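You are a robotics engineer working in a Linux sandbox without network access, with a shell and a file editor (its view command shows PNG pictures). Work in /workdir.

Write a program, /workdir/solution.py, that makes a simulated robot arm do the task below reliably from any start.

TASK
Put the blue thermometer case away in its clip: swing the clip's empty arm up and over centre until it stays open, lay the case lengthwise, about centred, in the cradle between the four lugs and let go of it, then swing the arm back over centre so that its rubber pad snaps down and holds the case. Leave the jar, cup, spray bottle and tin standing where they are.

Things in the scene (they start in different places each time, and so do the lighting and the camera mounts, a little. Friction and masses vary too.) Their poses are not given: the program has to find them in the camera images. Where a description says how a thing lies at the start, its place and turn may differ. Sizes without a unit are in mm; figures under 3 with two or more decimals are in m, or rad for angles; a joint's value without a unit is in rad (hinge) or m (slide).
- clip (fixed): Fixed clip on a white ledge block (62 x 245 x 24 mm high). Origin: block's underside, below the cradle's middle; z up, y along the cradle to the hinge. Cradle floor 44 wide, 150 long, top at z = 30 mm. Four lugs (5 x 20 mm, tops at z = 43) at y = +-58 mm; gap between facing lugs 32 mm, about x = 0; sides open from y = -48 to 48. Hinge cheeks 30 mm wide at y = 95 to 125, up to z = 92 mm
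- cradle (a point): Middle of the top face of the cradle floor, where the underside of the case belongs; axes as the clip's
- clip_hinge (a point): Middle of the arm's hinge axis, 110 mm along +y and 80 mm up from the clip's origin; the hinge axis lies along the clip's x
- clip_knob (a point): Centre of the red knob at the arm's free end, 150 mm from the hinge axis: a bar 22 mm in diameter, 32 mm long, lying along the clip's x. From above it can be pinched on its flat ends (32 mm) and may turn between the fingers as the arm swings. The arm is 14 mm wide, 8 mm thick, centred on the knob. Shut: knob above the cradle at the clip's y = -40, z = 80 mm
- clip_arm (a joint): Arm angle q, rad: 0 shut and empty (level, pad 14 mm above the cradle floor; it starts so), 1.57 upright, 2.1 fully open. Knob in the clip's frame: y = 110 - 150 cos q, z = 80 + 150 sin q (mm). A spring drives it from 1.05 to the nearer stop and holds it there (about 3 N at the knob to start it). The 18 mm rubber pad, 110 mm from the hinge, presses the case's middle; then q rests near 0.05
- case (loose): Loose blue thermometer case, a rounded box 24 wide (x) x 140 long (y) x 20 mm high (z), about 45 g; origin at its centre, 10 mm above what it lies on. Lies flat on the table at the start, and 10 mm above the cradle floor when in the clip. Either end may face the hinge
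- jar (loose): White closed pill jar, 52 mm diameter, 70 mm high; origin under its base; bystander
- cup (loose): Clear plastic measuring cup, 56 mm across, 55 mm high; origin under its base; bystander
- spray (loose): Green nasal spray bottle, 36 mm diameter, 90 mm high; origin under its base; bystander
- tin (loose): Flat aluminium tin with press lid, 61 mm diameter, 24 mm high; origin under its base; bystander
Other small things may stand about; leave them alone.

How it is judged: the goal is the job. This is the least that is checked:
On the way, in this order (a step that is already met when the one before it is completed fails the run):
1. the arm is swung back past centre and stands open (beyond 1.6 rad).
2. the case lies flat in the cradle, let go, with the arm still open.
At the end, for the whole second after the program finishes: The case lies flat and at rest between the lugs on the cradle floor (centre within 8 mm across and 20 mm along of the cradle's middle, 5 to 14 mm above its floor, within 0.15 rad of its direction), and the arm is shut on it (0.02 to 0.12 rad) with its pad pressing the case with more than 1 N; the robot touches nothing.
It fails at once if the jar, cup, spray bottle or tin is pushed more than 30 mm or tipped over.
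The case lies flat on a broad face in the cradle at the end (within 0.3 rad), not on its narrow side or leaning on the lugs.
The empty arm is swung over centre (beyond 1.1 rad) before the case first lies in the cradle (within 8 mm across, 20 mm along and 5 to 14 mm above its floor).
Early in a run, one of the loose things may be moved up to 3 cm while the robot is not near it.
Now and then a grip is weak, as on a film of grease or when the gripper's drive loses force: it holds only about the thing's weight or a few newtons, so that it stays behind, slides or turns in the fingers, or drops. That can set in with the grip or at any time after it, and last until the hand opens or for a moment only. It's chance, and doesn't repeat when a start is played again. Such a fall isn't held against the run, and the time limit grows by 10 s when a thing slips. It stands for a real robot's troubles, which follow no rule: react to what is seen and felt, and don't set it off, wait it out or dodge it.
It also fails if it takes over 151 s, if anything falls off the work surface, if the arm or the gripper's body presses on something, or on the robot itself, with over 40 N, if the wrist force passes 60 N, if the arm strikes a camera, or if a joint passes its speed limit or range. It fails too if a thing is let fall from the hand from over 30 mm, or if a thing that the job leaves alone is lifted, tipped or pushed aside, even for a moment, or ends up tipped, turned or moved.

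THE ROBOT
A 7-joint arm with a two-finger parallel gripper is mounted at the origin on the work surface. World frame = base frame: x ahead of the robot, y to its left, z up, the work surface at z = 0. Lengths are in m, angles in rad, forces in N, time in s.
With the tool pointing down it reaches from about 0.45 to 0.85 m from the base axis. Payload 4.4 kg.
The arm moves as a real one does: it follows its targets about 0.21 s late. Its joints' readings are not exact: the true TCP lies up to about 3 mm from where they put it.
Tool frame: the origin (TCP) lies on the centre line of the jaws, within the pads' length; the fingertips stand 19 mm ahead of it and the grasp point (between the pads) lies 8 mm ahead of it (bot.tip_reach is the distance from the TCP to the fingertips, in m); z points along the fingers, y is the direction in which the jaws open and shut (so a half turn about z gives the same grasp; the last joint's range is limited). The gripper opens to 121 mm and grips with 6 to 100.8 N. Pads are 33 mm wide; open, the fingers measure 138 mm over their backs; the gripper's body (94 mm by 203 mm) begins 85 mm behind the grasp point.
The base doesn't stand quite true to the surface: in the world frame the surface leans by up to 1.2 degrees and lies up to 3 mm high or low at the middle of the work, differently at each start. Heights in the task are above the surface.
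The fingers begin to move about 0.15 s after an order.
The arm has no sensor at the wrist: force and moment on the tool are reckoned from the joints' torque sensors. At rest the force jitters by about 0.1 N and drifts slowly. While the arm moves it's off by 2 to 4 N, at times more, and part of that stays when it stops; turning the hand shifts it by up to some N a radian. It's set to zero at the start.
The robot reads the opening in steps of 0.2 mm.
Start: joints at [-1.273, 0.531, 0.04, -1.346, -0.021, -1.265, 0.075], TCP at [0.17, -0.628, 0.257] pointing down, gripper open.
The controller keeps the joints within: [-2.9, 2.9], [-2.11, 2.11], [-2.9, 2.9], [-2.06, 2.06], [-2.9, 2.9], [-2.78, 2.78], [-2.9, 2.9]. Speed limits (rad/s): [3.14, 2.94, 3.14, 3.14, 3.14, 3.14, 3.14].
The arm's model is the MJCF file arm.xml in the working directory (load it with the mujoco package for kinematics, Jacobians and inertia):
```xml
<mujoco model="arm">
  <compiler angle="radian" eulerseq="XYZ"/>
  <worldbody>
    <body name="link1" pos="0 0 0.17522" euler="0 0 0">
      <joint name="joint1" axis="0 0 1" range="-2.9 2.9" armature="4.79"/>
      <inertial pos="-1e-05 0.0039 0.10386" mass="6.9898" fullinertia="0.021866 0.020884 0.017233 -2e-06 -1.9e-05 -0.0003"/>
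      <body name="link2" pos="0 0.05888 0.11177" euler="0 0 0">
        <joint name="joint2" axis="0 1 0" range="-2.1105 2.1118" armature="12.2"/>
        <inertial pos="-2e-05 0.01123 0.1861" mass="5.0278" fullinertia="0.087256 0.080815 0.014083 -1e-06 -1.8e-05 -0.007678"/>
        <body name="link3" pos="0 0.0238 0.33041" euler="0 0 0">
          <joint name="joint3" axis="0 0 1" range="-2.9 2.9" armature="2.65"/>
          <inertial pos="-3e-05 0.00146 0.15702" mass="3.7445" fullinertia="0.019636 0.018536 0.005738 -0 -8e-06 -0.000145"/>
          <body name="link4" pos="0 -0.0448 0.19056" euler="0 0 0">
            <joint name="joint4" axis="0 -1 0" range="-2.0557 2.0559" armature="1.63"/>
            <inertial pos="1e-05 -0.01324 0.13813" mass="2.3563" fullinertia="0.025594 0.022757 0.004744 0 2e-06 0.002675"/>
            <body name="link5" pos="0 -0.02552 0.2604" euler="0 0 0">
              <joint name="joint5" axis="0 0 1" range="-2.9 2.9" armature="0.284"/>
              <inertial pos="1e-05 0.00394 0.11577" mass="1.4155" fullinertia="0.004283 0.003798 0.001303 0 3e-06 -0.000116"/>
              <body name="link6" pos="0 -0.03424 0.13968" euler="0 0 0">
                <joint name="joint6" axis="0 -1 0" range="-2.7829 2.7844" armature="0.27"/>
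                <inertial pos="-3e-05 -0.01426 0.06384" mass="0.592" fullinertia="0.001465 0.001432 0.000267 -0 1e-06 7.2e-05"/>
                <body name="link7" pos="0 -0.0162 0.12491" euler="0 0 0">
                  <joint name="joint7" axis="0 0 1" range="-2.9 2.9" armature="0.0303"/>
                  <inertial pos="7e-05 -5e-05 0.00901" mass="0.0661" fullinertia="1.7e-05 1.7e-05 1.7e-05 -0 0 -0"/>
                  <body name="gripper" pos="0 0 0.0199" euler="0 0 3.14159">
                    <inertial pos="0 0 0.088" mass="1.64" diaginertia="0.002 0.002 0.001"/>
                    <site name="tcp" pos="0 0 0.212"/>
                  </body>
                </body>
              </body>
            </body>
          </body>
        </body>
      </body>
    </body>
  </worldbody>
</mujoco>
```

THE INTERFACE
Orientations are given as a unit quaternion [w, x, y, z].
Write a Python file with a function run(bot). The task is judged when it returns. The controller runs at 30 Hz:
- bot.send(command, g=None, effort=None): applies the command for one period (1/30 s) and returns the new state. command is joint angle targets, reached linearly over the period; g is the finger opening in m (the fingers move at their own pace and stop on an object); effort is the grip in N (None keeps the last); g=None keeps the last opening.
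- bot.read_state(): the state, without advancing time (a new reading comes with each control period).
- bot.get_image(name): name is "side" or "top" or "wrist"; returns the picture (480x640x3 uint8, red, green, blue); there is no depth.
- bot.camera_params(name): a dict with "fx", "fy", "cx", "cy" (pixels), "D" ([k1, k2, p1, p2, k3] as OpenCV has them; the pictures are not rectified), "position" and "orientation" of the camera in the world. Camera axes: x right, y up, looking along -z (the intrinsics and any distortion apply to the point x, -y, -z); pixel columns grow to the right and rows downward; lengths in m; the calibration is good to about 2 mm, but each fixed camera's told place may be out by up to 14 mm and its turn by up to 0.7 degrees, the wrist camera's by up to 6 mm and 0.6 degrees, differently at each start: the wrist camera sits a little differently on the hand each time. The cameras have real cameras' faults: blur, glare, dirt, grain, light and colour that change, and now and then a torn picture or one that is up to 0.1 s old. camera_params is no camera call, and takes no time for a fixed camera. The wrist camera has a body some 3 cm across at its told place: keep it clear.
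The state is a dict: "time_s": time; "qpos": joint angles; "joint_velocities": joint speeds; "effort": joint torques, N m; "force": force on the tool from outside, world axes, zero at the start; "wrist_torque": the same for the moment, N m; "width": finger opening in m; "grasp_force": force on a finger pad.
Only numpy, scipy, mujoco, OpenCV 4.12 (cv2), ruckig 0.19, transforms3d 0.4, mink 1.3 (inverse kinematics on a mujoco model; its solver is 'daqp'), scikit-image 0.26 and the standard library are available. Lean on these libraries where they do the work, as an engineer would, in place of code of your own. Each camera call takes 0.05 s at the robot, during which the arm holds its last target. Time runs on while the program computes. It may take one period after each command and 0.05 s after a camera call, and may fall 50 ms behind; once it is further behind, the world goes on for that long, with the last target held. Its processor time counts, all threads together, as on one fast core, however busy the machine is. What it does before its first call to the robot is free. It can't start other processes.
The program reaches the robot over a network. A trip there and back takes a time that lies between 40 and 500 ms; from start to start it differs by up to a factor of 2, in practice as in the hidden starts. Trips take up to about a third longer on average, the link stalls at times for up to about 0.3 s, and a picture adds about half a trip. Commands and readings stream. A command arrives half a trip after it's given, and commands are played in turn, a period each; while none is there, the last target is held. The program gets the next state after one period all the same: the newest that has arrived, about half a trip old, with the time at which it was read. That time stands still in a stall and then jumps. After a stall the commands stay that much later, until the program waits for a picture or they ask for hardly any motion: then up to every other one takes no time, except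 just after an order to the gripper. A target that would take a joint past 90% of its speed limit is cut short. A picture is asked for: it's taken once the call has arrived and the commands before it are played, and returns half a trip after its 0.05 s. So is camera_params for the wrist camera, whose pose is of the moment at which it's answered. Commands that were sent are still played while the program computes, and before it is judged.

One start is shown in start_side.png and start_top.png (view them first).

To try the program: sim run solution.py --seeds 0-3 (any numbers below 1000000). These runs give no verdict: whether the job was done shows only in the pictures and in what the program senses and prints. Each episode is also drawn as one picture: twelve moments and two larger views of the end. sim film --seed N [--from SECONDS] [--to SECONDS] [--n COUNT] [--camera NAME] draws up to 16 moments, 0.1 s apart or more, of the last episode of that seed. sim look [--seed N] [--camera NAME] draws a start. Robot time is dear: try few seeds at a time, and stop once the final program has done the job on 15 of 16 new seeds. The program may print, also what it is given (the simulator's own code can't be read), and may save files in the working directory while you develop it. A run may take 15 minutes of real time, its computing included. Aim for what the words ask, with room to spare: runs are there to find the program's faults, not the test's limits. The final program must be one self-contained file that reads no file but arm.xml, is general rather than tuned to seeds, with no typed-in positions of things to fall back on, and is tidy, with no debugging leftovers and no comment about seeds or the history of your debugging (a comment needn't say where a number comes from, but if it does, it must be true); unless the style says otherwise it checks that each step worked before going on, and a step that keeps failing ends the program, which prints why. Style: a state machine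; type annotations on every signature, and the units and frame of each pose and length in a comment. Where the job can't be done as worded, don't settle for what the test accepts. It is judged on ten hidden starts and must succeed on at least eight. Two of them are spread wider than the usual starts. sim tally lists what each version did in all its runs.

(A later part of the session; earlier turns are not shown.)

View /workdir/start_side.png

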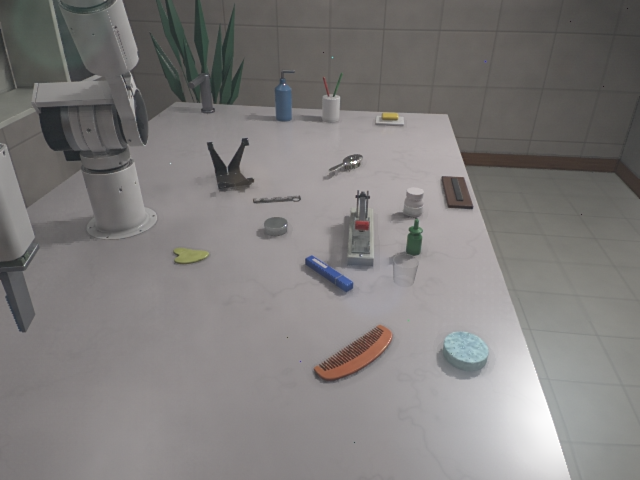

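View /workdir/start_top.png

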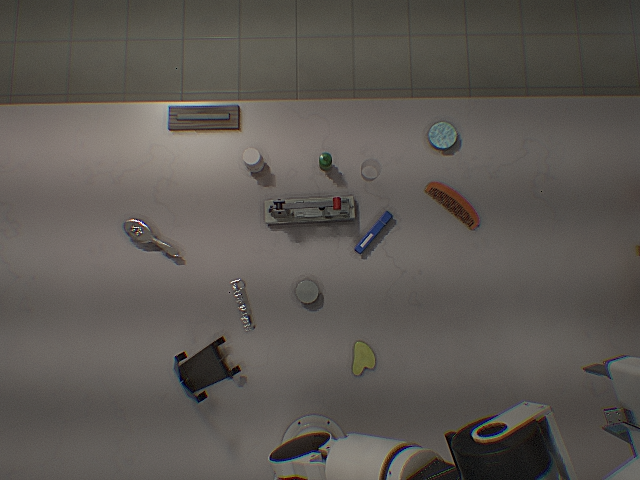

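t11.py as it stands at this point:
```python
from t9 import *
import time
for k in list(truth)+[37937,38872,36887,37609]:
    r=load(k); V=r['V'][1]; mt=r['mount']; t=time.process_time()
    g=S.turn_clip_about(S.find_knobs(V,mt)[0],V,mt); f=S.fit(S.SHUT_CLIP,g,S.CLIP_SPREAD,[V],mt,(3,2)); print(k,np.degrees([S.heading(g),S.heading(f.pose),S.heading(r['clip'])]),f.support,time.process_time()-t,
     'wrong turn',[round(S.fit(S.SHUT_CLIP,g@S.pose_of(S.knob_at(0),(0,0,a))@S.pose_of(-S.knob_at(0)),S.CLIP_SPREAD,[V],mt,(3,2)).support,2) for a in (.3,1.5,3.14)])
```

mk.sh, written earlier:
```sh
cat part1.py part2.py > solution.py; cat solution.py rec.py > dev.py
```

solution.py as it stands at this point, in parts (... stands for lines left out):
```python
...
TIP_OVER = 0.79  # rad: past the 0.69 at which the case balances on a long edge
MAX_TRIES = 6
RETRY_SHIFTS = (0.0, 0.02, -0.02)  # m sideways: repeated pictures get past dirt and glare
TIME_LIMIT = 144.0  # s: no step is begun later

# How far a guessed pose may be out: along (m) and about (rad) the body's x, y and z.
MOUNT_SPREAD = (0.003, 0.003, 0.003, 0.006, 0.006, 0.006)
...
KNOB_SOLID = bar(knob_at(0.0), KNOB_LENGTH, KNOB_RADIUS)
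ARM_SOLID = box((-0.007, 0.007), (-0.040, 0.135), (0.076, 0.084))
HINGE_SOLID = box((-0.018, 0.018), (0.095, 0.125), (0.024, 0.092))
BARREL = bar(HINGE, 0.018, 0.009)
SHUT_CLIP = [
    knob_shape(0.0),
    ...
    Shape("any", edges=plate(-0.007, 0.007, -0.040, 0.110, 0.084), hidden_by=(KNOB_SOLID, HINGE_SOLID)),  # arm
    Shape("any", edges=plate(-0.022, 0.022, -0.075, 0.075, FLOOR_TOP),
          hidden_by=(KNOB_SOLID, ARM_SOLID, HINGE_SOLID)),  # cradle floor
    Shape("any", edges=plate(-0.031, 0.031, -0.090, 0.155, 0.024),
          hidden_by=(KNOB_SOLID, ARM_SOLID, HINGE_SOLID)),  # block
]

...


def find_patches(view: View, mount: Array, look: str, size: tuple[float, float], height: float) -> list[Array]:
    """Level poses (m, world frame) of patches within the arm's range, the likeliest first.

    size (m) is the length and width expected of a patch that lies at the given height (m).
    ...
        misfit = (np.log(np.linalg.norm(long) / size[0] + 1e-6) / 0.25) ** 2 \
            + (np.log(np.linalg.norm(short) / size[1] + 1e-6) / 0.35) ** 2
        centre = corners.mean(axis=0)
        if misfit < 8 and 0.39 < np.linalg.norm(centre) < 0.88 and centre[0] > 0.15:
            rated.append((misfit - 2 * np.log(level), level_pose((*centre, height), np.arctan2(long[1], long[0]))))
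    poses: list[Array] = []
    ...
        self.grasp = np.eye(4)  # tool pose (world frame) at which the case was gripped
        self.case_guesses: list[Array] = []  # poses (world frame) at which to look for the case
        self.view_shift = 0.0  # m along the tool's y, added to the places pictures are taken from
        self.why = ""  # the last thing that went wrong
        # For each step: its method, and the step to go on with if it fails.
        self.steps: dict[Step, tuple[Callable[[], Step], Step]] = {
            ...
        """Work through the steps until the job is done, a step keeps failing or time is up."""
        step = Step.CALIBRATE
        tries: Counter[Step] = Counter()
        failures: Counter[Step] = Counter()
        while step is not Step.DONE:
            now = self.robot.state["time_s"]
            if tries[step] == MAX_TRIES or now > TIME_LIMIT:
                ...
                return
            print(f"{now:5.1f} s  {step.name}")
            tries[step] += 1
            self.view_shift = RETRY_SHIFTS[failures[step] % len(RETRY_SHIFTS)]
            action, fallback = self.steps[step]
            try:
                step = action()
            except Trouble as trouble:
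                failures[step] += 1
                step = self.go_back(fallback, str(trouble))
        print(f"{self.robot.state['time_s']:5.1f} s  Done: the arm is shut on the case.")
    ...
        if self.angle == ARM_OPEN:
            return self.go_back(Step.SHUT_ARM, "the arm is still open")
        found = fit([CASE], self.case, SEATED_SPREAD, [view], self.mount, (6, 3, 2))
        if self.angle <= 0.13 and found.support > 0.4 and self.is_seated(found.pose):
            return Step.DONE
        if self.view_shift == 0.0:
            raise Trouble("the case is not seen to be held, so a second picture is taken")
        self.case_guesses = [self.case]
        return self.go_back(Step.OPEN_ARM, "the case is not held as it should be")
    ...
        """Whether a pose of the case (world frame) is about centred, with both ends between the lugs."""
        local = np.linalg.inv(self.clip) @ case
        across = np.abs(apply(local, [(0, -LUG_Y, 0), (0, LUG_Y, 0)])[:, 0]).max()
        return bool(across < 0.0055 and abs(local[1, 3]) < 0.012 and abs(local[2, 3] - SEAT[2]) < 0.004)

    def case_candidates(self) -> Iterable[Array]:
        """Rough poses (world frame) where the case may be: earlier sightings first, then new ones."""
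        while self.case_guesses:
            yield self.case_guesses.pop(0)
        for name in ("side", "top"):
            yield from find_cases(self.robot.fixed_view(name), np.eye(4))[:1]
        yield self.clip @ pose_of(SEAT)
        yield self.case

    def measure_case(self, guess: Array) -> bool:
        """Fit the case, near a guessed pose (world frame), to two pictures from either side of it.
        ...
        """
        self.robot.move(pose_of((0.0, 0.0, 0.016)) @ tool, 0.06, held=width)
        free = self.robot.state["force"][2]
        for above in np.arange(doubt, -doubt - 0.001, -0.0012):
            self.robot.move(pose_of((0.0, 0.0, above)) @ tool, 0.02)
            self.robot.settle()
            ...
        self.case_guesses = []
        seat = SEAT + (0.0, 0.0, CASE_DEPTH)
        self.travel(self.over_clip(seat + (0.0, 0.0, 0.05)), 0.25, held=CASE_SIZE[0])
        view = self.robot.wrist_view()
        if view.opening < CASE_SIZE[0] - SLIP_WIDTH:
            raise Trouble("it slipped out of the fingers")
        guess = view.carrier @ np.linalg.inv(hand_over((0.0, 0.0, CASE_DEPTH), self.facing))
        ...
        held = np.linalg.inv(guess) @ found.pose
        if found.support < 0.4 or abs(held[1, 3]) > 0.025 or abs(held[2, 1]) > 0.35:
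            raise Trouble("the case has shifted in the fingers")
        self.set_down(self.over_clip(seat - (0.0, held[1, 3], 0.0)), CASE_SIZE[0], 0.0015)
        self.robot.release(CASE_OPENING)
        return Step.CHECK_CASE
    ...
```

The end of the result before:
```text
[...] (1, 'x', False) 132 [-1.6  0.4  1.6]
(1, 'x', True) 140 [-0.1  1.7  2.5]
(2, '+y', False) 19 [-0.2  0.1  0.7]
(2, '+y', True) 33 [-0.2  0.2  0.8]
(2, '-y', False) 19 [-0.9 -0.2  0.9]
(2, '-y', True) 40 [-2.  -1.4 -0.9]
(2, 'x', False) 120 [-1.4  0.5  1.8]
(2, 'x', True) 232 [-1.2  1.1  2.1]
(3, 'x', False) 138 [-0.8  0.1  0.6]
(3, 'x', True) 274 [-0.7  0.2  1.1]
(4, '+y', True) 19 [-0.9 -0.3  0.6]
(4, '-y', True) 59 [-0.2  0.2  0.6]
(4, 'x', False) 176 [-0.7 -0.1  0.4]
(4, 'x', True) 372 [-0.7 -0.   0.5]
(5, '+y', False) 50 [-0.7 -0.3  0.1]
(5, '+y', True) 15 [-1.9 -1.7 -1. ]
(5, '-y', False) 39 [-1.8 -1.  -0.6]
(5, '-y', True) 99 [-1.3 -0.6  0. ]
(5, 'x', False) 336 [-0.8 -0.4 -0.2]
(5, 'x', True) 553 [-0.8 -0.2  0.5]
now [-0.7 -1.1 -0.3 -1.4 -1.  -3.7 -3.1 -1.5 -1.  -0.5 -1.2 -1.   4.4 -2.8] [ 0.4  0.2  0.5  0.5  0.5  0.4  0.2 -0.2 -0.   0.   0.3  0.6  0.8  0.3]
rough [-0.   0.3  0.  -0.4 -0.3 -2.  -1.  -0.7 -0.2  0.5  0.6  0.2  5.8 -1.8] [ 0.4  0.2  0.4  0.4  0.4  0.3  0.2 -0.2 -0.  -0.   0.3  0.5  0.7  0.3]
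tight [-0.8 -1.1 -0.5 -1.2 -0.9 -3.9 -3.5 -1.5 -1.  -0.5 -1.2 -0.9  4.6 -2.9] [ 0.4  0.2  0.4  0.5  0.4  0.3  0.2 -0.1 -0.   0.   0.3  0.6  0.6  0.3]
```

```bash
cd /workdir; sed -i '/^ev(/d;/^S.MOUNT/d;/^for k in sorted/d;s/,33966,/,/' t16.py; cat >> t16.py <<'E'
base=list(S.SHUT_CLIP)
def barrel(L): B=S.bar(S.HINGE,L,.009); return S.Shape('dark',solid=B[B[:,2]>.083])
def cheeks(a,b): return S.Shape('any',edges=np.concatenate([S.plate(-b,-a,.095,.125,.092),S.plate(a,b,.095,.125,.092)]))
for name,sh in (('b20',[base[0],barrel(.0205)]+base[2:]),('nocheek',base[:2]+base[3:]),('noblock',base[:5]),('ch11-15',base[:2]+[cheeks(.011,.015)]+base[3:]),('ch11-17',base[:2]+[cheeks(.011,.017)]+base[3:]),('nofloor',base[:4]+base[5:]),('noarm',base[:3]+base[4:])):
    S.SHUT_CLIP[:]=sh; ev(name)
E
python t16.py
```

```text
b20 [-0.7 -0.9 -0.6 -1.6 -0.8 -2.9 -2.9 -1.5 -0.9 -0.4 -1.  -0.9 -2.6] [ 0.4  0.2  0.5  0.5  0.5  0.4  0.2 -0.1 -0.   0.   0.3  0.6  0.3]
nocheek [-0.9 -1.3 -0.6 -1.6 -0.9 -3.  -3.  -1.4 -1.  -0.4 -1.1 -0.8 -2.7] [ 0.4  0.2  0.5  0.5  0.5  0.4  0.2 -0.1 -0.   0.   0.3  0.6  0.3]
noblock [-0.5 -0.3  0.3 -0.6 -0.8 -2.6 -1.6 -1.3 -0.5  0.5  0.2  0.  -2.7] [ 0.4  0.3  0.4  0.5  0.5  0.4  0.2 -0.1  0.  -0.   0.3  0.6  0.4]
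ch11-15 [-0.8 -1.2 -0.7 -1.2 -1.  -3.3 -3.1 -1.7 -1.1 -0.8 -1.7 -1.2 -2.9] [ 0.4  0.2  0.5  0.5  0.5  0.4  0.2 -0.2 -0.   0.   0.3  0.6  0.3]
ch11-17 [-0.7 -1.  -0.9 -1.2 -1.1 -3.3 -3.1 -1.6 -1.1 -0.7 -1.2 -1.1 -2.7] [ 0.4  0.2  0.5  0.5  0.5  0.4  0.2 -0.2 -0.   0.   0.3  0.6  0.3]
nofloor [-0.8 -0.6 -1.  -1.4 -1.1 -4.2 -3.1 -1.9 -1.3 -0.8 -1.5 -1.  -2.8] [ 0.4  0.1  0.5  0.5  0.5  0.4  0.3 -0.1 -0.   0.   0.3  0.6  0.3]
noarm [-0.7 -1.2 -0.2 -1.1 -0.8 -2.7 -2.6 -1.5 -1.  -0.4 -1.2 -1.  -2.3] [ 0.4  0.2  0.5  0.5  0.5  0.4  0.2 -0.2 -0.   0.   0.3  0.6  0.3]
```

```bash
cd /workdir; python - <<'E'
s=open('part1.py').read()
def rep(a,b):
    global s
    assert a in s,a
    s=s.replace(a,b)
rep("-0.090, 0.155, 0.024),","-0.090, 0.155, 0.0215),")
rep("HINGE_SOLID)),  # block","HINGE_SOLID)),  # block, whose rounded edge shows a little below its top")
rep("bar(HINGE, 0.018, 0.009)","bar(HINGE, 0.020, 0.009)")
rep("if misfit < 8 and 0.39 < np.linalg.norm(centre) < 0.88 and centre[0] > 0.15:","in_range = 0.39 < np.linalg.norm(centre) < 0.88 and centre[0] > 0.25\n        if misfit < 8 and in_range:")
rep("of patches within the arm's range, the likeliest first.","of patches in range ahead of the robot, the likeliest first.")
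rep("TIME_LIMIT = 144.0  # s: no step is begun later","TIME_LIMIT = 144.0  # s: no step is begun later\nREDO_TIME = 45.0  # s that it takes to open the clip again and lay the case anew")
open('part1.py','w').write(s)
s=open('part2.py').read()
rep("        failures: Counter[Step] = Counter()\n","")
rep("[failures[step]","[self.failures[step]")
rep("                failures[step] += 1","                self.failures[step] += 1")
rep('''        self.why = ""''','''        self.failures: Counter[Step] = Counter()
        self.why = ""''')
rep("self.angle <= 0.13 and","self.angle < 0.16 and")
rep('''        if self.view_shift == 0.0:
            raise Trouble("the case is not seen to be held, so a second picture is taken")''','''        if not self.failures[Step.CHECK_SHUT] or self.robot.state["time_s"] > TIME_LIMIT - REDO_TIME:
            raise Trouble("the case is not seen to be held")''')
rep("SEAT[2]) < 0.004)","SEAT[2]) < 0.0065)")
rep('''        for name in ("side", "top"):
            yield from find_cases(self.robot.fixed_view(name), np.eye(4))[:1]
        yield self.clip @ pose_of(SEAT)
        yield self.case
''','''        yield from find_cases(self.robot.fixed_view("side"), np.eye(4))[:1]
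        yield self.clip @ pose_of(SEAT)
        yield from find_cases(self.robot.fixed_view("top"), np.eye(4))[:1]
        if self.ground is not None:
            yield self.case
''')
rep('''        view = self.robot.wrist_view()
        if view.opening''','''        self.case_guesses = [self.clip @ pose_of(SEAT)]
        view = self.robot.wrist_view()
        if view.opening''')
rep("        self.set_down(self.over_clip(seat - (0.0, held[1, 3], 0.0)), CASE_SIZE[0], 0.0015)","        self.set_down(self.over_clip(seat - (0.0, held[1, 3], 0.0)), CASE_SIZE[0], 0.0025)")
rep("np.arange(doubt, -doubt - 0.001, -0.0012)","np.arange(doubt, -doubt, -0.0012)")
open('part2.py','w').write(s)
E
sh mk.sh; sed -i '/^base=/,$d' t16.py; echo "ev('final')" >> t16.py; python t16.py; python t11.py | cut -c1-70; python -m pyflakes solution.py; awk 'length>120{print FILENAME": "FNR": "length}' solution.py; sed -n 1,480p solution.py
```

```bash
cd /workdir; sed -n '480,700p' solution.py; wc -l solution.py
```

```text
final [-0.5 -0.2 -0.7 -1.2 -0.4 -2.1 -1.9 -1.1 -0.2  0.1 -0.4 -0.6 -1.9] [ 0.3  0.2  0.4  0.5  0.4  0.3  0.2 -0.2 -0.  -0.   0.3  0.6  0.3]
c38872 [109.     108.4217 108.4477] 0.8508771929824561 0.1014679179999
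c36887 [74.     74.1362 74.1039] 0.8828828828828829 0.0902905149999999
c37609 [93.     93.578  93.6158] 0.8333333333333334 0.1032685300000000
c40140 [74.     73.7025 73.6274] 0.9111111111111111 0.1024420099999998
37937 [71.     70.6768 70.7939] 0.9745762711864406 0.10372352899999981
38872 [109.     108.4197  90.    ] 0.8823529411764706 0.10526003100000
36887 [74.     74.0399 90.    ] 0.853448275862069 0.10246114899999981 
37609 [93.     93.6333 90.    ] 0.8717948717948718 0.09176966500000017
"""Put the thermometer case away in its over-centre clip.

The fixed cameras find the clip's knob and the case roughly. The wrist camera then measures
them by fitting their known outlines to the edges in its pictures; its own seat on the hand
is measured in the same fits, from the fingers and from views half a turn apart.

Units are m, rad, N and s unless a comment says px. A pose is a 4x4 matrix. Frames:
  world   the robot's base: x ahead, y left, z up
  tool    at the TCP: z along the fingers, y along the jaws' travel, wrist camera on the +x side
  clip    under the cradle's middle: z up, y along the cradle to the hinge
  case    at its centre: y along its length, z out of the face that is up
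  camera  OpenCV's: x right, y down, z ahead
"""
from __future__ import annotations

import itertools
from collections import Counter
from enum import Enum, auto
from typing import Any, Callable, Iterable, NamedTuple

import cv2
import mink
import mujoco
import numpy as np
from ruckig import InputParameter, Ruckig, Trajectory
from scipy.interpolate import CubicSpline
from scipy.optimize import least_squares
from scipy.spatial.transform import Rotation

Array = np.ndarray
cv2.setNumThreads(1)

RATE = 30.0  # commands per second

# Clip (m, clip frame) and its arm's angle (rad).
HINGE = np.array([0.0, 0.110, 0.080])
ARM_LENGTH = 0.150
KNOB_LENGTH, KNOB_RADIUS = 0.032, 0.011
FLOOR_TOP = 0.030
LUG_Y = 0.058
ARM_OPEN = 2.1

# Case (m, case frame) and its centre when it is put away (m, clip frame).
CASE_SIZE = np.array([0.024, 0.140, 0.020])
CASE_ROUNDING = 0.004
SEAT = np.array([0.0, 0.0, FLOOR_TOP + CASE_SIZE[2] / 2])

# Hand (m, tool frame).
TIP = 0.019
FULL_OPENING = 0.121
WRIST = (0.0, 0.0, -0.357)  # where the last two joints' axes pass each other
KNOB_DEPTH = 0.002  # the knob's centre is pinched this far ahead of the TCP
CASE_DEPTH = 0.015  # and the case's this far, which keeps the fingertips 6 mm above its underside
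EDGE_DEPTH = 0.0215  # or this far when it is on its narrow side and only its top is gripped
KNOB_OPENING, CASE_OPENING = 0.054, 0.042
SLIP_WIDTH = 0.003  # fingers that close this much further have lost what they held

# Motion.
SHOULDER = (0.0, 0.0, 0.287)  # m, world frame
KNOB_FORCE, CASE_FORCE = 14.0, 10.0  # N: grips light enough to slide before anything is strained
TOUCH_FORCE = 2.5  # N
FORCE_LIMIT = 30.0  # N: a change of force that stops a motion
JOINT_SPEEDS = np.array([1.0, 1.0, 1.3, 1.3, 1.5, 1.5, 2.0])  # rad/s
MAX_TWIST = 2.3  # rad: what is asked of the last joint for a grasp
SETTLE = 0.35  # s for the arm to catch up with its targets
LOW_TRAVEL = 0.135  # m, TCP above the surface: a carried case clears the tallest bystander
HIGH_TRAVEL = 0.275  # m, TCP above the surface: it clears the clip's open arm too
OPEN_ARM_BERTH = 0.145  # m from the open knob, seen from above, within which the hand travels high
OPEN_RELEASE, SHUT_RELEASE = 1.85, 0.22  # rad: arm angles from which the spring finishes a swing
TIP_OVER = 0.79  # rad: past the 0.69 at which the case balances on a long edge
MAX_TRIES = 6
RETRY_SHIFTS = (0.0, 0.02, -0.02)  # m sideways: repeated pictures get past dirt and glare
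TIME_LIMIT = 144.0  # s: no step is begun later
REDO_TIME = 45.0  # s that it takes to open the clip again and lay the case anew

# How far a guessed pose may be out: along (m) and about (rad) the body's x, y and z.
MOUNT_SPREAD = (0.003, 0.003, 0.003, 0.006, 0.006, 0.006)
CLIP_SPREAD = (0.010, 0.010, 0.008, 0.008, 0.008, 0.030)
LOOSE_SPREAD = (0.010, 0.010, 0.010, 0.050, 0.020, 0.050)
SEATED_SPREAD = (0.005, 0.010, 0.002, 0.010, 0.010, 0.050)
HELD_SPREAD = (0.001, 0.015, 0.003, 0.100, 0.010, 0.010)


class Trouble(Exception):
    """A step did not work; the message says why."""


# ---------------------------------------------------------------------------- geometry

def pose_of(position: Iterable[float], turn: Iterable[float] = (0.0, 0.0, 0.0)) -> Array:
    """Pose from a position (m) and a rotation vector (rad), both in the parent frame."""
    pose = np.eye(4)
    pose[:3, :3] = cv2.Rodrigues(np.array(turn, float))[0]
    pose[:3, 3] = position
    return pose


def apply(pose: Array, points: Any) -> Array:
    """Points (..., 3; m) taken from a pose's own frame to its parent frame."""
    return np.asarray(points, float) @ pose[:3, :3].T + pose[:3, 3]


def heading(pose: Array) -> float:
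    """Direction (rad about the parent's z) of a pose's y axis."""
    return float(np.arctan2(pose[1, 1], pose[0, 1]))


def level_pose(position: Iterable[float], direction: float) -> Array:
    """Upright pose at a position (m) whose y axis has the given heading (rad)."""
    return pose_of(position, (0.0, 0.0, direction - np.pi / 2))


def wrap(angle: float, period: float = 2 * np.pi) -> float:
    """The angle (rad) brought within half a period of zero."""
    return (angle + period / 2) % period - period / 2


def box(x: Iterable[float], y: Iterable[float], z: Iterable[float]) -> Array:
    """Corners (8, 3) of a box from its limits (m) along each axis."""
    return np.array(list(itertools.product(x, y, z)), float)


def bar(centre: Array, length: float, radius: float) -> Array:
    """Points on the two rims of a cylinder that lies along x (m, frame of its centre)."""
    turns = np.linspace(0, 2 * np.pi, 24, endpoint=False)
    return centre + np.array([(x, radius * np.cos(a), radius * np.sin(a))
                              for x in (-length / 2, length / 2) for a in turns])


def knob_at(angle: float) -> Array:
    """The knob's centre (m, clip frame) at an arm angle (rad)."""
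    return HINGE + ARM_LENGTH * np.array([0.0, -np.cos(angle), np.sin(angle)])


def pieces(edges: Any, length: float = 0.015) -> Array:
    """Edges (n, 2, 3; m) cut into pieces no longer than length (m)."""
    cut = []
    for a, b in np.asarray(edges, float):
        stops = np.linspace(a, b, int(np.linalg.norm(b - a) / length) + 2)
        cut.append(np.stack([stops[:-1], stops[1:]], axis=1))
    return np.concatenate(cut)


# ---------------------------------------------------------------------------- what is looked for

class Shape(NamedTuple):
    """Something with visible edges (m, in the frame of the body it belongs to)."""
    look: str  # "red", "blue" or "dark" inside its edges, or "any"
    solid: Array | None = None  # (n, 3): a convex solid, of which the outline is seen
    edges: Array | None = None  # (n, 2, 3): fixed edges, the inside to their right in the picture
    hidden_by: tuple[Array, ...] = ()  # convex solids that may cover it


def plate(x0: float, x1: float, y0: float, y1: float, z: float) -> Array:
    """Edges (n, 2, 3; m) of a level rectangle that is seen from above."""
    corners = np.array([(x0, y0, z), (x0, y1, z), (x1, y1, z), (x1, y0, z)])
    return pieces(np.stack([corners, np.roll(corners, -1, axis=0)], axis=1))


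def knob_shape(angle: float) -> Shape:
    """The knob (clip frame) at an arm angle (rad). Only its upper half shows red from above."""
    rims = bar(knob_at(angle), KNOB_LENGTH, KNOB_RADIUS)
    return Shape("red", solid=rims[rims[:, 2] > knob_at(angle)[2] - 0.001])


def case_shape(size: Array) -> Shape:
    """The case (case frame) as a rounded box of a size (m). Only its upper part shows blue from above."""
    rays = box((-1, 0, 1), (-1, 0, 1), (0, 1))
    rays = rays[np.any(rays, axis=1)]
    ball = CASE_ROUNDING * rays / np.linalg.norm(rays, axis=1, keepdims=True)
    x, y, z = size / 2 - CASE_ROUNDING
    core = box((-x, x), (-y, y), (z - 0.004, z))
    return Shape("blue", solid=(core[:, None] + ball).reshape(-1, 3))


# The shut clip as seen from above (m, clip frame).
KNOB_SOLID = bar(knob_at(0.0), KNOB_LENGTH, KNOB_RADIUS)
ARM_SOLID = box((-0.007, 0.007), (-0.040, 0.135), (0.076, 0.084))
HINGE_SOLID = box((-0.018, 0.018), (0.095, 0.125), (0.024, 0.092))
BARREL = bar(HINGE, 0.020, 0.009)
SHUT_CLIP = [
    knob_shape(0.0),
    Shape("dark", solid=BARREL[BARREL[:, 2] > 0.083]),
    Shape("any", edges=np.concatenate([plate(-0.016, -0.0115, 0.095, 0.125, 0.092),
                                       plate(0.0115, 0.016, 0.095, 0.125, 0.092)])),  # cheeks
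    Shape("any", edges=plate(-0.007, 0.007, -0.040, 0.110, 0.084), hidden_by=(KNOB_SOLID, HINGE_SOLID)),  # arm
    Shape("any", edges=plate(-0.022, 0.022, -0.075, 0.075, FLOOR_TOP),
          hidden_by=(KNOB_SOLID, ARM_SOLID, HINGE_SOLID)),  # cradle floor
    Shape("any", edges=plate(-0.031, 0.031, -0.090, 0.155, 0.0215),
          hidden_by=(KNOB_SOLID, ARM_SOLID, HINGE_SOLID)),  # block, whose rounded edge shows a little below its top
]


def finger_shape() -> Shape:
    """Edges of the fully open fingers (tool frame): back, pad's tip and pad's far side."""
    left = np.array([[(0.0165, -0.0718, -0.055), (0.0165, -0.0677, 0.012)],
                     [(0.0135, -0.0609, 0.018), (-0.0148, -0.0609, 0.018)],
                     [(-0.0164, -0.0609, 0.016), (-0.0164, -0.0609, -0.010)]])
    right = left[:, ::-1] * (1, -1, 1)
    backs, pads = np.stack([left[0], right[0]]), np.concatenate([left[1:], right[1:]])
    return Shape("dark", edges=np.concatenate([pieces(backs, 0.025), pieces(pads, 0.010)]))


FINGERS = finger_shape()
CASE, CASE_ON_EDGE = case_shape(CASE_SIZE), case_shape(CASE_SIZE[::-1])


def hand_solids(opening: float) -> list[Array]:
    """The parts of the hand (m, tool frame) that hide things from the wrist camera."""
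    solids = [box((-0.010, 0.047), (-0.070, 0.070), (-0.135, -0.134))]
    for side in (-1, 1):
        pad = side * opening / 2
        solids.append(box((-0.017, 0.017), (pad, pad + side * 0.011), (-0.070, TIP)))
        solids.append(box((-0.017, 0.018), (pad, pad + side * 0.070), (-0.080, -0.066)))
    return solids


# ---------------------------------------------------------------------------- pictures

class Lens:
    """A camera's intrinsics, and its told pose (m, world frame) when they were asked for."""

    def __init__(self, params: dict[str, Any]) -> None:
        self.matrix = np.array([[params["fx"], 0, params["cx"]],
                                [0, params["fy"], params["cy"]], [0, 0, 1.0]])
        self.distortion = np.array(params["D"], float)
        turn = Rotation.from_quat(np.roll(params["orientation"], -1)) * Rotation.from_euler("x", np.pi)
        self.told_pose = pose_of(params["position"], turn.as_rotvec())

    def project(self, points: Array) -> Array:
        """Pixels (..., 2) of points (..., 3; m, camera frame)."""
        flat = np.ascontiguousarray(points, float).reshape(-1, 3)
        pixels = cv2.projectPoints(flat, np.zeros(3), np.zeros(3), self.matrix, self.distortion)[0]
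        return pixels.reshape(*points.shape[:-1], 2)

    def lift(self, pixels: Array, camera: Array, height: float) -> Array:
        """Where the rays of pixels (n, 2) from a camera pose meet z = height (m, world frame)."""
        flat = cv2.undistortPoints(np.array(pixels, float).reshape(-1, 1, 2), self.matrix, self.distortion)
        rays = np.c_[flat[:, 0], np.ones(len(flat))] @ camera[:3, :3].T
        return camera[:3, 3] + rays * (height - camera[2, 3]) / rays[:, 2:]


class View:
    """A picture, with the pose (m, world frame) of what carries the camera.

    The camera's pose is carrier @ mount: the carrier is the tool for the wrist camera, and
    the camera itself, with the identity for a mount, for a fixed one. opening (m) is the gap
    between the fingers in a wrist picture.
    """

    def __init__(self, image: Array, lens: Lens, carrier: Array, opening: float | None = None) -> None:
        self.lens, self.carrier, self.opening = lens, carrier, opening
        colour = cv2.GaussianBlur(image.astype(np.float32), (0, 0), 0.7)
        usual = np.median(colour[:340:8, ::8], axis=(0, 1))
        self.colour = colour / np.maximum(usual, 1.0)  # the work surface comes out near (1, 1, 1)
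        red, green, blue = cv2.split(self.colour)
        light = (red + green + blue) / 3 + 0.1
        self.layers = {"red": (red - (green + blue) / 2) / light, "blue": (blue - (red + green) / 2) / light,
                       "dark": -np.log(light), "any": np.log(self.colour + 0.1)}

    def pixels(self, points: Array, mount: Array) -> Array:
        """Pixels (..., 2) of points (..., 3; m, world frame)."""
        return self.lens.project(apply(np.linalg.inv(self.carrier @ mount), points))

    def clear(self, mount: Array, solids: Iterable[Array] = ()) -> Array:
        """Mask of the pixels that neither the hand nor other solids (m, world frame) cover."""
        mask = np.zeros(self.colour.shape[:2], np.uint8)
        mask[4:-4, 4:-4] = 1
        hand = [] if self.opening is None else [apply(self.carrier, s) for s in hand_solids(self.opening)]
        for solid in [*hand, *solids]:
            hull = cv2.convexHull(np.rint(self.pixels(solid, mount)).astype(np.int32))
            cv2.fillConvexPoly(mask, hull, 0)
            cv2.polylines(mask, [hull], True, 0, 5)
        return mask

    def blobs(self, look: str, mount: Array) -> list[tuple[Array, float]]:
        """Outlines (n, 2; px) of red or blue patches, each with the strength of colour it was cut at."""
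        red, green, blue = cv2.split(cv2.GaussianBlur(self.colour, (0, 0), 0.8))
        if look == "red":
            tint = red - np.maximum(green, blue) - np.abs(green - blue)  # orange counts for less
        else:
            tint = blue - np.maximum(red, green)
        tint *= self.clear(mount) / (red + green + blue + 0.6)  # the offset mutes the cast of black things
        found = []
        gap = 3 if self.opening is None else 7  # px across which parts of a patch are joined
        for level in (0.16, 0.10, 0.06, 0.035):
            mask = cv2.medianBlur((tint > level).astype(np.uint8), 3)
            mask = cv2.morphologyEx(mask, cv2.MORPH_CLOSE, np.ones((gap, gap), np.uint8))
            for outline in cv2.findContours(mask, cv2.RETR_EXTERNAL, cv2.CHAIN_APPROX_NONE)[0]:
                if cv2.contourArea(outline) > 20:
                    found.append((outline[:, 0].astype(float), level))
        return found

    def clutter(self, area: Array, mount: Array, ignored: Array) -> float:
        """Share of a convex area that shows edges, apart from those of a solid (corners; m, world frame).

        Parts of the area that are out of sight count a little too.
        """
        inside = np.zeros(self.colour.shape[:2], np.uint8)
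        hull = cv2.convexHull(self.pixels(area, mount).astype(np.int32))
        cv2.fillConvexPoly(inside, hull, 1)
        smooth = cv2.GaussianBlur(self.layers["any"], (0, 0), 1.5)
        steep = np.hypot(cv2.Sobel(smooth, -1, 1, 0), cv2.Sobel(smooth, -1, 0, 1)).max(axis=2) > 0.10
        seen = cv2.erode(self.clear(mount, [ignored]), np.ones((9, 9), np.uint8)) & inside
        size = cv2.contourArea(hull)
        return float((steep & seen).sum() / size + 0.02 * (1 - seen.sum() / size))

    def slopes(self, look: str, ends: Array, reach: int) -> tuple[Array, Array]:
        """Edge strength (n, 2 reach + 1) at whole-pixel steps across pieces (n, 2, 2; px).

        Also returns the pieces' outward normals (n, 2), along which the steps are counted.
        """
        along = ends[:, 1] - ends[:, 0]
        normals = along[:, ::-1] * (1, -1) / np.maximum(np.linalg.norm(along, axis=1, keepdims=True), 1e-6)
        steps = np.arange(-reach - 1, reach + 2)
        spots = (ends[:, None, None, 0] + np.linspace(0.05, 0.95, 9)[:, None, None] * along[:, None, None]
                 + steps[:, None] * normals[:, None, None]).astype(np.float32)
        values = cv2.remap(self.layers[look], spots.reshape(len(ends), -1, 2), None, cv2.INTER_LINEAR,
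                           borderMode=cv2.BORDER_REPLICATE)
        profile = values.reshape(len(ends), 9, len(steps), -1).mean(axis=1)
        fall = profile[:, :-2] - profile[:, 2:]
        return (np.sqrt((fall ** 2).mean(axis=2)) if look == "any" else fall[..., 0]), normals


def edges_of(shape: Shape, pose: Array, view: View, mount: Array) -> Array:
    """The pieces of edge (n, 2, 3; m, body frame) that a shape at a pose (world) shows in a view."""
    if shape.solid is None:
        return shape.edges
    pixels = view.pixels(apply(pose, shape.solid), mount).astype(np.float32)
    ring = cv2.convexHull(pixels, returnPoints=False)[:, 0]
    pairs = np.stack([ring, np.roll(ring, -1)], axis=1)
    long_enough = np.linalg.norm(pixels[pairs[:, 1]] - pixels[pairs[:, 0]], axis=1) > 2.5
    return pieces(shape.solid[pairs[long_enough]], 0.010) if long_enough.any() else np.empty((0, 2, 3))


class Matches(NamedTuple):
    """Pieces of a model's edges, and the picture edges found beside them."""
    view: View
    points: Array  # (n, 3; m, body frame): middles of the pieces
    targets: Array  # (n, 2; px): where the picture's edge is
    normals: Array  # (n, 2)
    weights: Array  # (n,): 0 where no edge was found, 1 for a clear one


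def match(shape: Shape, pose: Array, view: View, mount: Array, reach: int) -> Matches | None:
    """Search reach (px) to either side of the visible edges of a shape at a pose (world)."""
    edges = edges_of(shape, pose, view, mount)
    if len(edges) and shape is not FINGERS:
        clear = view.clear(mount, [apply(pose, solid) for solid in shape.hidden_by])
        ends = np.rint(view.pixels(apply(pose, edges), mount)).astype(int)
        columns, rows = np.clip(ends, 0, np.array(clear.shape[::-1]) - 1).transpose(2, 0, 1)
        edges = edges[clear[rows, columns].all(axis=1)]
    if not len(edges):
        return None
    ends = view.pixels(apply(pose, edges), mount)
    strength, normals = view.slopes(shape.look, ends, reach + 1)
    before, here, after = strength[:, :-2], strength[:, 1:-1], strength[:, 2:]
    steps = np.arange(-reach, reach + 1)
    peaks = np.where((here >= before) & (here > after), here, 0.0)
    best = np.arange(len(edges)), np.argmax(peaks * np.exp(-0.5 * (steps / reach) ** 2), axis=1)
    bend = np.minimum(before[best] - 2 * here[best] + after[best], -1e-9)
    offsets = steps[best[1]] + np.clip(0.5 * (before[best] - after[best]) / bend, -0.5, 0.5)
    lengths = np.linalg.norm(ends[:, 1] - ends[:, 0], axis=1)
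    weights = np.clip((peaks[best] - 0.015) / 0.08, 0, 1) * np.sqrt(np.minimum(lengths / 10, 1))
    points = edges.mean(axis=1)
    targets = view.pixels(apply(pose, points), mount) + offsets[:, None] * normals
    return Matches(view, points, targets, normals, weights)


class Fit(NamedTuple):
    """The outcome of fitting a model to pictures."""
    pose: Array  # the body's pose (m, world frame)
    mount: Array  # the wrist camera's pose (m, tool frame)
    support: float  # share of the model's visible edges that lie on edges in the pictures


def fit(shapes: list[Shape], pose: Array, spread: Iterable[float], views: list[View], mount: Array,
        reaches: Iterable[int], told_mount: Array | None = None) -> Fit:
    """Move a body from a guessed pose (world) until its shapes lie on the edges in the views.

    spread is how far the guess may be out (3 m and 3 rad, body frame) and reaches are the
    search distances (px) of the rounds. Blur and rounded edges make an outline look a little
    small or large, so each shape has a fitted inset (px). Given told_mount (tool frame), the
    wrist camera's mount is fitted too, with the fully open fingers as its marks.
    """
    count = len(shapes)
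    sigma = np.r_[np.full(count, 1.0), spread]
    x = np.zeros(len(sigma))  # the unknowns, each in units of its sigma: insets, pose, mount
    if told_mount is not None:
        error = np.linalg.inv(told_mount) @ mount
        sigma = np.r_[sigma, MOUNT_SPREAD]
        x = np.r_[x, error[:3, 3], Rotation.from_matrix(error[:3, :3]).as_rotvec()] / sigma

    def unpack(scaled: Array) -> tuple[Array, Array]:
        v = (scaled * sigma)[count:]
        return pose @ pose_of(v[:3], v[3:6]), mount if told_mount is None else told_mount @ pose_of(v[6:9], v[9:])

    def misses(scaled: Array, group: list[tuple[int, Matches]]) -> Array:
        body, camera = unpack(scaled)
        gaps = []
        for index, m in group:
            carrier, inset = (body, scaled[index]) if index < count else (m.view.carrier, 0.0)
            gaps.append(((m.view.pixels(apply(carrier, m.points), camera) - m.targets) * m.normals).sum(axis=1) - inset)
        return np.concatenate(gaps)

    def residuals(step: Array, start: Array, group: list[tuple[int, Matches]], weights: Array, scale: float) -> Array:
        miss = misses(start + step, group) / scale
        return np.r_[weights * np.sign(miss) * np.sqrt(np.log1p(miss ** 2)), start + step]

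    support = 0.0
    for reach in reaches:
        body, camera = unpack(x)
        group = [(i, match(shape, body, view, camera, reach)) for view in views for i, shape in enumerate(shapes)]
        if told_mount is not None:
            group += [(count, match(FINGERS, view.carrier, view, camera, reach)) for view in views]
        group = [(i, m) for i, m in group if m is not None]
        if not group:
            break
        weights = np.concatenate([m.weights for _, m in group])
        x = x + least_squares(residuals, np.zeros_like(x), args=(x, group, weights, 0.3 * reach), max_nfev=6).x
        counted = np.concatenate([np.full(len(m.points), i < count or not shapes) for i, m in group])
        on_edge = (np.abs(misses(x, group)) < 1.5) & (weights > 0.1)
        support = float(on_edge[counted].mean()) if counted.any() else 0.0
    return Fit(*unpack(x), support)


def best_placement(shape: Shape, poses: list[Array], view: View, mount: Array) -> Array:
    """The one of several poses (m, world frame) at which a shape's fixed edges agree best with a view."""
    ends = view.pixels(np.concatenate([apply(pose, shape.edges) for pose in poses]), mount)
    strength = view.slopes(shape.look, ends, 1)[0].max(axis=1)
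    return poses[int(np.argmax(np.sqrt(np.clip(strength, 0, 0.6)).reshape(len(poses), -1).sum(axis=1)))]


def find_mount(view: View, told_mount: Array) -> Fit:
    """The wrist camera's pose (m, tool frame) from where it sees the fully open fingers."""
    grid = np.arange(-0.0105, 0.011, 0.0015)
    shifts = [view.carrier @ pose_of(shift) for shift in box(grid, grid, np.linspace(-0.006, 0.006, 5))]
    seen = best_placement(FINGERS, shifts, view, told_mount)
    mount = np.linalg.inv(seen) @ view.carrier @ told_mount
    return fit([], np.eye(4), np.ones(6), [view], mount, (4, 3, 2), told_mount)


def find_patches(view: View, mount: Array, look: str, size: tuple[float, float], height: float) -> list[Array]:
    """Level poses (m, world frame) of patches in range ahead of the robot, the likeliest first.

    size (m) is the length and width expected of a patch that lies at the given height (m).
    """
    rated = []
    for outline, level in view.blobs(look, mount):
        points = view.lens.lift(outline, view.carrier @ mount, height)
        corners = cv2.boxPoints(cv2.minAreaRect(points[:, :2].astype(np.float32)))
        short, long = sorted([corners[1] - corners[0], corners[2] - corners[1]], key=np.linalg.norm)
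        misfit = (np.log(np.linalg.norm(long) / size[0] + 1e-6) / 0.25) ** 2 \
            + (np.log(np.linalg.norm(short) / size[1] + 1e-6) / 0.35) ** 2
        centre = corners.mean(axis=0)
        in_range = 0.39 < np.linalg.norm(centre) < 0.88 and centre[0] > 0.25
        if misfit < 8 and in_range:
            rated.append((misfit - 2 * np.log(level), level_pose((*centre, height), np.arctan2(long[1], long[0]))))
    poses: list[Array] = []
    for _, pose in sorted(rated, key=lambda item: item[0]):
        if all(np.linalg.norm(pose[:3, 3] - other[:3, 3]) > 0.03 for other in poses):
            poses.append(pose)
    return poses


def find_knobs(view: View, mount: Array, height: float = HINGE[2]) -> list[Array]:
    """Centres (m, world frame) of what may be the knob at a height (m), the likeliest first."""
    return [pose[:3, 3] for pose in find_patches(view, mount, "red", (KNOB_LENGTH, 2 * KNOB_RADIUS), height)]


def find_cases(view: View, mount: Array, height: float = CASE_SIZE[2] / 2) -> list[Array]:
    """Poses (m, world frame) of what may be the case at a height (m), the likeliest first."""
    return find_patches(view, mount, "blue", (CASE_SIZE[1], CASE_SIZE[0] + 0.003), height)


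def turn_clip_about(knob: Array, view: View, mount: Array) -> Array:
    """The shut clip's pose (m, world frame) from its knob's centre (m, world frame) and a view."""
    poses = [level_pose(knob, a) @ pose_of(-knob_at(0.0)) for a in np.radians(np.arange(360))]
    edges = np.concatenate([shape.edges for shape in SHUT_CLIP if shape.edges is not None])
    lengthwise = edges[edges[:, 0, 0] == edges[:, 1, 0]]
```

```text
    lengthwise = edges[edges[:, 0, 0] == edges[:, 1, 0]]
    return best_placement(Shape("any", edges=lengthwise[::2]), poses, view, mount)


def arm_angle(clip: Array, view: View, mount: Array) -> float | None:
    """The angle (rad) at which the arm of the clip (pose, world frame) rests, if its knob is in view.

    The spring leaves it either fully open, or down on its stop or on whatever lies under the pad.
    """
    angles = np.r_[np.arange(0.0, 0.45, 0.01), ARM_OPEN]
    knobs = apply(np.linalg.inv(view.carrier @ mount) @ clip, [knob_at(a) for a in angles])  # camera frame
    track = view.lens.project(knobs)
    widths = view.lens.matrix[0, 0] * KNOB_LENGTH / knobs[:, 2]  # px
    best, least = None, 24.0
    for outline, level in view.blobs("red", mount):
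        centre, sides, _ = cv2.minAreaRect(outline.astype(np.float32))
        misfit = ((np.linalg.norm(track - centre, axis=1) / (0.08 * widths)) ** 2
                  + (np.log(max(sides) / (0.95 * widths)) / 0.1) ** 2 - 2 * np.log(level))
        if misfit.min() < least:
            best, least = float(angles[np.argmin(misfit)]), float(misfit.min())
    return best


# ---------------------------------------------------------------------------- the robot

def hand_over(point: Iterable[float], facing: float) -> Array:
    """Tool pose in a body's frame: TCP at a point (m), fingers down, jaws along the body's x.

    The wrist camera is on the body's +y side for facing = 1 and on its -y side for -1.
    """
    pose = pose_of(point)
    pose[:3, :3] = [[0, facing, 0], [facing, 0, 0], [0, 0, -1]]
    return pose


def polar(tool: Array) -> Array:
    """A tool pose (world frame) as radius (m), bearing (rad), height (m), twist and lean (rad).

    The twist is the turn of the tool's x axis from the bearing, which the last joint makes;
    the lean is a rotation vector that takes the upright tool to the given one.
    """
    bearing, direction = np.arctan2(tool[1, 3], tool[0, 3]), np.arctan2(tool[1, 0], tool[0, 0])
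    upright = level_pose((0, 0, 0), direction) @ hand_over((0, 0, 0), 1)
    lean = Rotation.from_matrix(upright[:3, :3].T @ tool[:3, :3]).as_rotvec()
    return np.r_[np.hypot(*tool[:2, 3]), bearing, tool[2, 3], wrap(direction - bearing), lean]


def from_polar(values: Array) -> Array:
    """The tool pose (world frame) that polar() describes."""
    radius, bearing, height, twist = values[:4]
    place = level_pose((radius * np.cos(bearing), radius * np.sin(bearing), height), bearing + twist)
    return place @ hand_over((0, 0, 0), 1) @ pose_of((0, 0, 0), values[4:])


def twist_of(tool: Array) -> float:
    """The twist (rad) of a tool pose (world frame), as in polar()."""
    return float(polar(tool)[3])


class Robot:
    """Smooth tool motions, the gripper and the cameras."""

    def __init__(self, bot: Any) -> None:
        model = mujoco.MjModel.from_xml_path("arm.xml")
        self.configuration = mink.Configuration(model)
        self.reach_task = mink.FrameTask("tcp", "site", position_cost=1.0, orientation_cost=0.5)
        self.swivel_task = mink.PostureTask(model, cost=np.array([0, 0, 0.003, 0, 0, 0, 0]))
        self.limits = [mink.ConfigurationLimit(model, min_distance_from_limits=0.025)]
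        self.bot = bot
        self.state = bot.read_state()
        self.joints = np.array(self.state["qpos"])  # rad: the last target sent
        self.opening = FULL_OPENING  # m: the last opening ordered
        self.effort = KNOB_FORCE  # N
        self.lenses = {name: Lens(bot.camera_params(name)) for name in ("top", "side", "wrist")}
        self.told_mount = np.linalg.inv(self.tool) @ self.lenses["wrist"].told_pose  # tool frame

    def forward(self, joints: Array) -> Array:
        """The tool's pose (m, world frame) at joint angles (rad)."""
        self.configuration.update(joints)
        return self.configuration.get_transform_frame_to_world("tcp", "site").as_matrix()

    @property
    def tool(self) -> Array:
        """The tool's pose (m, world frame) at the last target sent."""
        return self.forward(self.joints)

    def inverse(self, tool: Array, start: Array) -> Array:
        """Joint angles (rad) near start for a tool pose (m, world frame)."""
        # Close to the base the elbow swings sideways, which keeps it from folding to its stop.
        cramped = max(0.0, 0.535 - np.linalg.norm(apply(tool, WRIST) - SHOULDER))
        self.swivel_task.set_target(np.array([0, 0, -9 * (np.hypot(cramped, 0.03) - 0.03), 0, 0, 0, 0]))
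        self.reach_task.set_target(mink.SE3.from_matrix(tool))
        self.configuration.update(start)
        for _ in range(12):
            step = mink.solve_ik(self.configuration, [self.reach_task, self.swivel_task], 1.0, "daqp",
                                 damping=1e-8, limits=self.limits)
            self.configuration.integrate_inplace(step, 1.0)
            if np.abs(step).max() < 2e-3:
                break
        if np.linalg.norm(self.reach_task.compute_error(self.configuration)) > 0.003:
            raise Trouble(f"the hand cannot reach {np.round(tool[:3, 3], 3)}")
        return self.configuration.q.copy()

    def tick(self) -> None:
        """Send the present targets for one period."""
        self.state = self.bot.send(self.joints, self.opening, self.effort)

    def hold(self, seconds: float) -> None:
        """Keep still."""
        for _ in range(round(seconds * RATE)):
            self.tick()

    def settle(self) -> None:
        """Wait until the arm has come to rest and its readings say so."""
        self.hold(SETTLE)
        self.bot.camera_params("wrist")  # answered only once the commands before it are played
        self.state = self.bot.read_state()

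    def follow(self, path: Callable[[float], Array], speed: float, held: float | None = None) -> None:
        """Take the tool along path(0..1) (poses, world frame) at up to speed (m/s).

        Stops with Trouble if the hand pushes on something, or if the fingers, which are
        holding something of the width held (m), close further.
        """
        stops = np.linspace(0, 1, 17)
        poses = [path(s) for s in stops]
        knots = [self.joints]
        for pose in poses[1:]:
            knots.append(self.inverse(pose, knots[-1]))
        spline = CubicSpline(stops, knots)
        length = np.linalg.norm(np.diff([pose[:3, 3] for pose in poses], axis=0), axis=1).sum()
        turning = np.abs(spline(stops, 1)) / JOINT_SPEEDS
        top = 1 / max(length / speed, turning.max(), 0.05)
        order = InputParameter(1)
        order.current_position, order.target_position = [0.0], [1.0]
        order.max_velocity, order.max_acceleration, order.max_jerk = [top], [2.5 * top], [15 * top]
        profile = Trajectory(1)
        Ruckig(1).calculate(order, profile)
        count = int(np.ceil(profile.duration * RATE))
        force_before = np.array(self.state["force"])
        for k in range(1, count + 1):
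            s, rate, _ = (value[0] for value in profile.at_time(profile.duration * k / count))
            self.joints = spline(s)
            self.tick()
            push = np.linalg.norm(self.state["force"] - force_before)
            lost = held is not None and self.state["width"] < held - SLIP_WIDTH
            if lost or push > FORCE_LIMIT:
                for fraction in np.linspace(0.8, 0.2, 4):
                    s = min(1.0, s + fraction * rate / RATE)
                    self.joints = spline(s)
                    self.tick()
                raise Trouble("it slipped out of the fingers" if lost else f"the hand met {push:.0f} N")

    def move(self, goal: Array, speed: float = 0.35, held: float | None = None) -> None:
        """Take the tool to a pose (m, world frame), going round the base; the rest as follow()."""
        start, end = polar(self.tool), polar(goal)
        self.follow(lambda s: from_polar(start + s * (end - start)), speed, held)

    def rise_to(self, height: float, speed: float = 0.25, held: float | None = None) -> None:
        """Take the TCP straight up to a height (m, world frame), if it is lower."""
        goal = self.tool
        if goal[2, 3] < height - 0.002:
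            goal[2, 3] = height
            self.move(goal, speed, held)

    def grip(self, force: float) -> float:
        """Close the fingers with a force (N), and return the width (m) at which they stop."""
        self.hold(SETTLE)
        before, self.opening, self.effort = self.opening, 0.0, force
        widths: list[tuple[float, float]] = []
        for _ in range(round(3.0 * RATE)):
            self.tick()
            now, width = self.state["time_s"], self.state["width"]
            widths.append((now, width))
            earlier = [w for t, w in widths if t < now - 0.15]
            if earlier and width < before - 0.003 and abs(earlier[-1] - width) < 0.0003:
                break
        return float(self.state["width"])

    def release(self, opening: float) -> None:
        """Open the fingers to a width (m), and wait until they are seen to have let go."""
        self.hold(SETTLE)
        self.opening = opening
        for _ in range(round(3.0 * RATE)):
            self.tick()
            if self.state["width"] > opening - 0.002:
                return
        raise Trouble("the fingers do not open")

    def fixed_view(self, name: str) -> View:
        """A picture from a fixed camera."""
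        return View(self.bot.get_image(name), self.lenses[name], self.lenses[name].told_pose)

    def wrist_view(self) -> View:
        """A picture from the wrist camera, taken once the arm has come to rest."""
        self.hold(SETTLE + 0.15)
        image = self.bot.get_image("wrist")
        self.state = self.bot.read_state()
        return View(image, self.lenses["wrist"], self.forward(self.state["qpos"]), self.state["width"])


# ---------------------------------------------------------------------------- the job

class Step(Enum):
    """States of the job."""
    CALIBRATE = auto()
    FIND_CLIP = auto()
    MEASURE_CLIP = auto()
    OPEN_ARM = auto()
    CHECK_OPEN = auto()
    FIND_CASE = auto()
    FIND_ROOM = auto()
    PICK_CASE = auto()
    TIP_CASE = auto()
    LAY_CASE = auto()
    FREE_HAND = auto()
    CHECK_CASE = auto()
    SHUT_ARM = auto()
    CHECK_SHUT = auto()
    DONE = auto()

1101 solution.py
```

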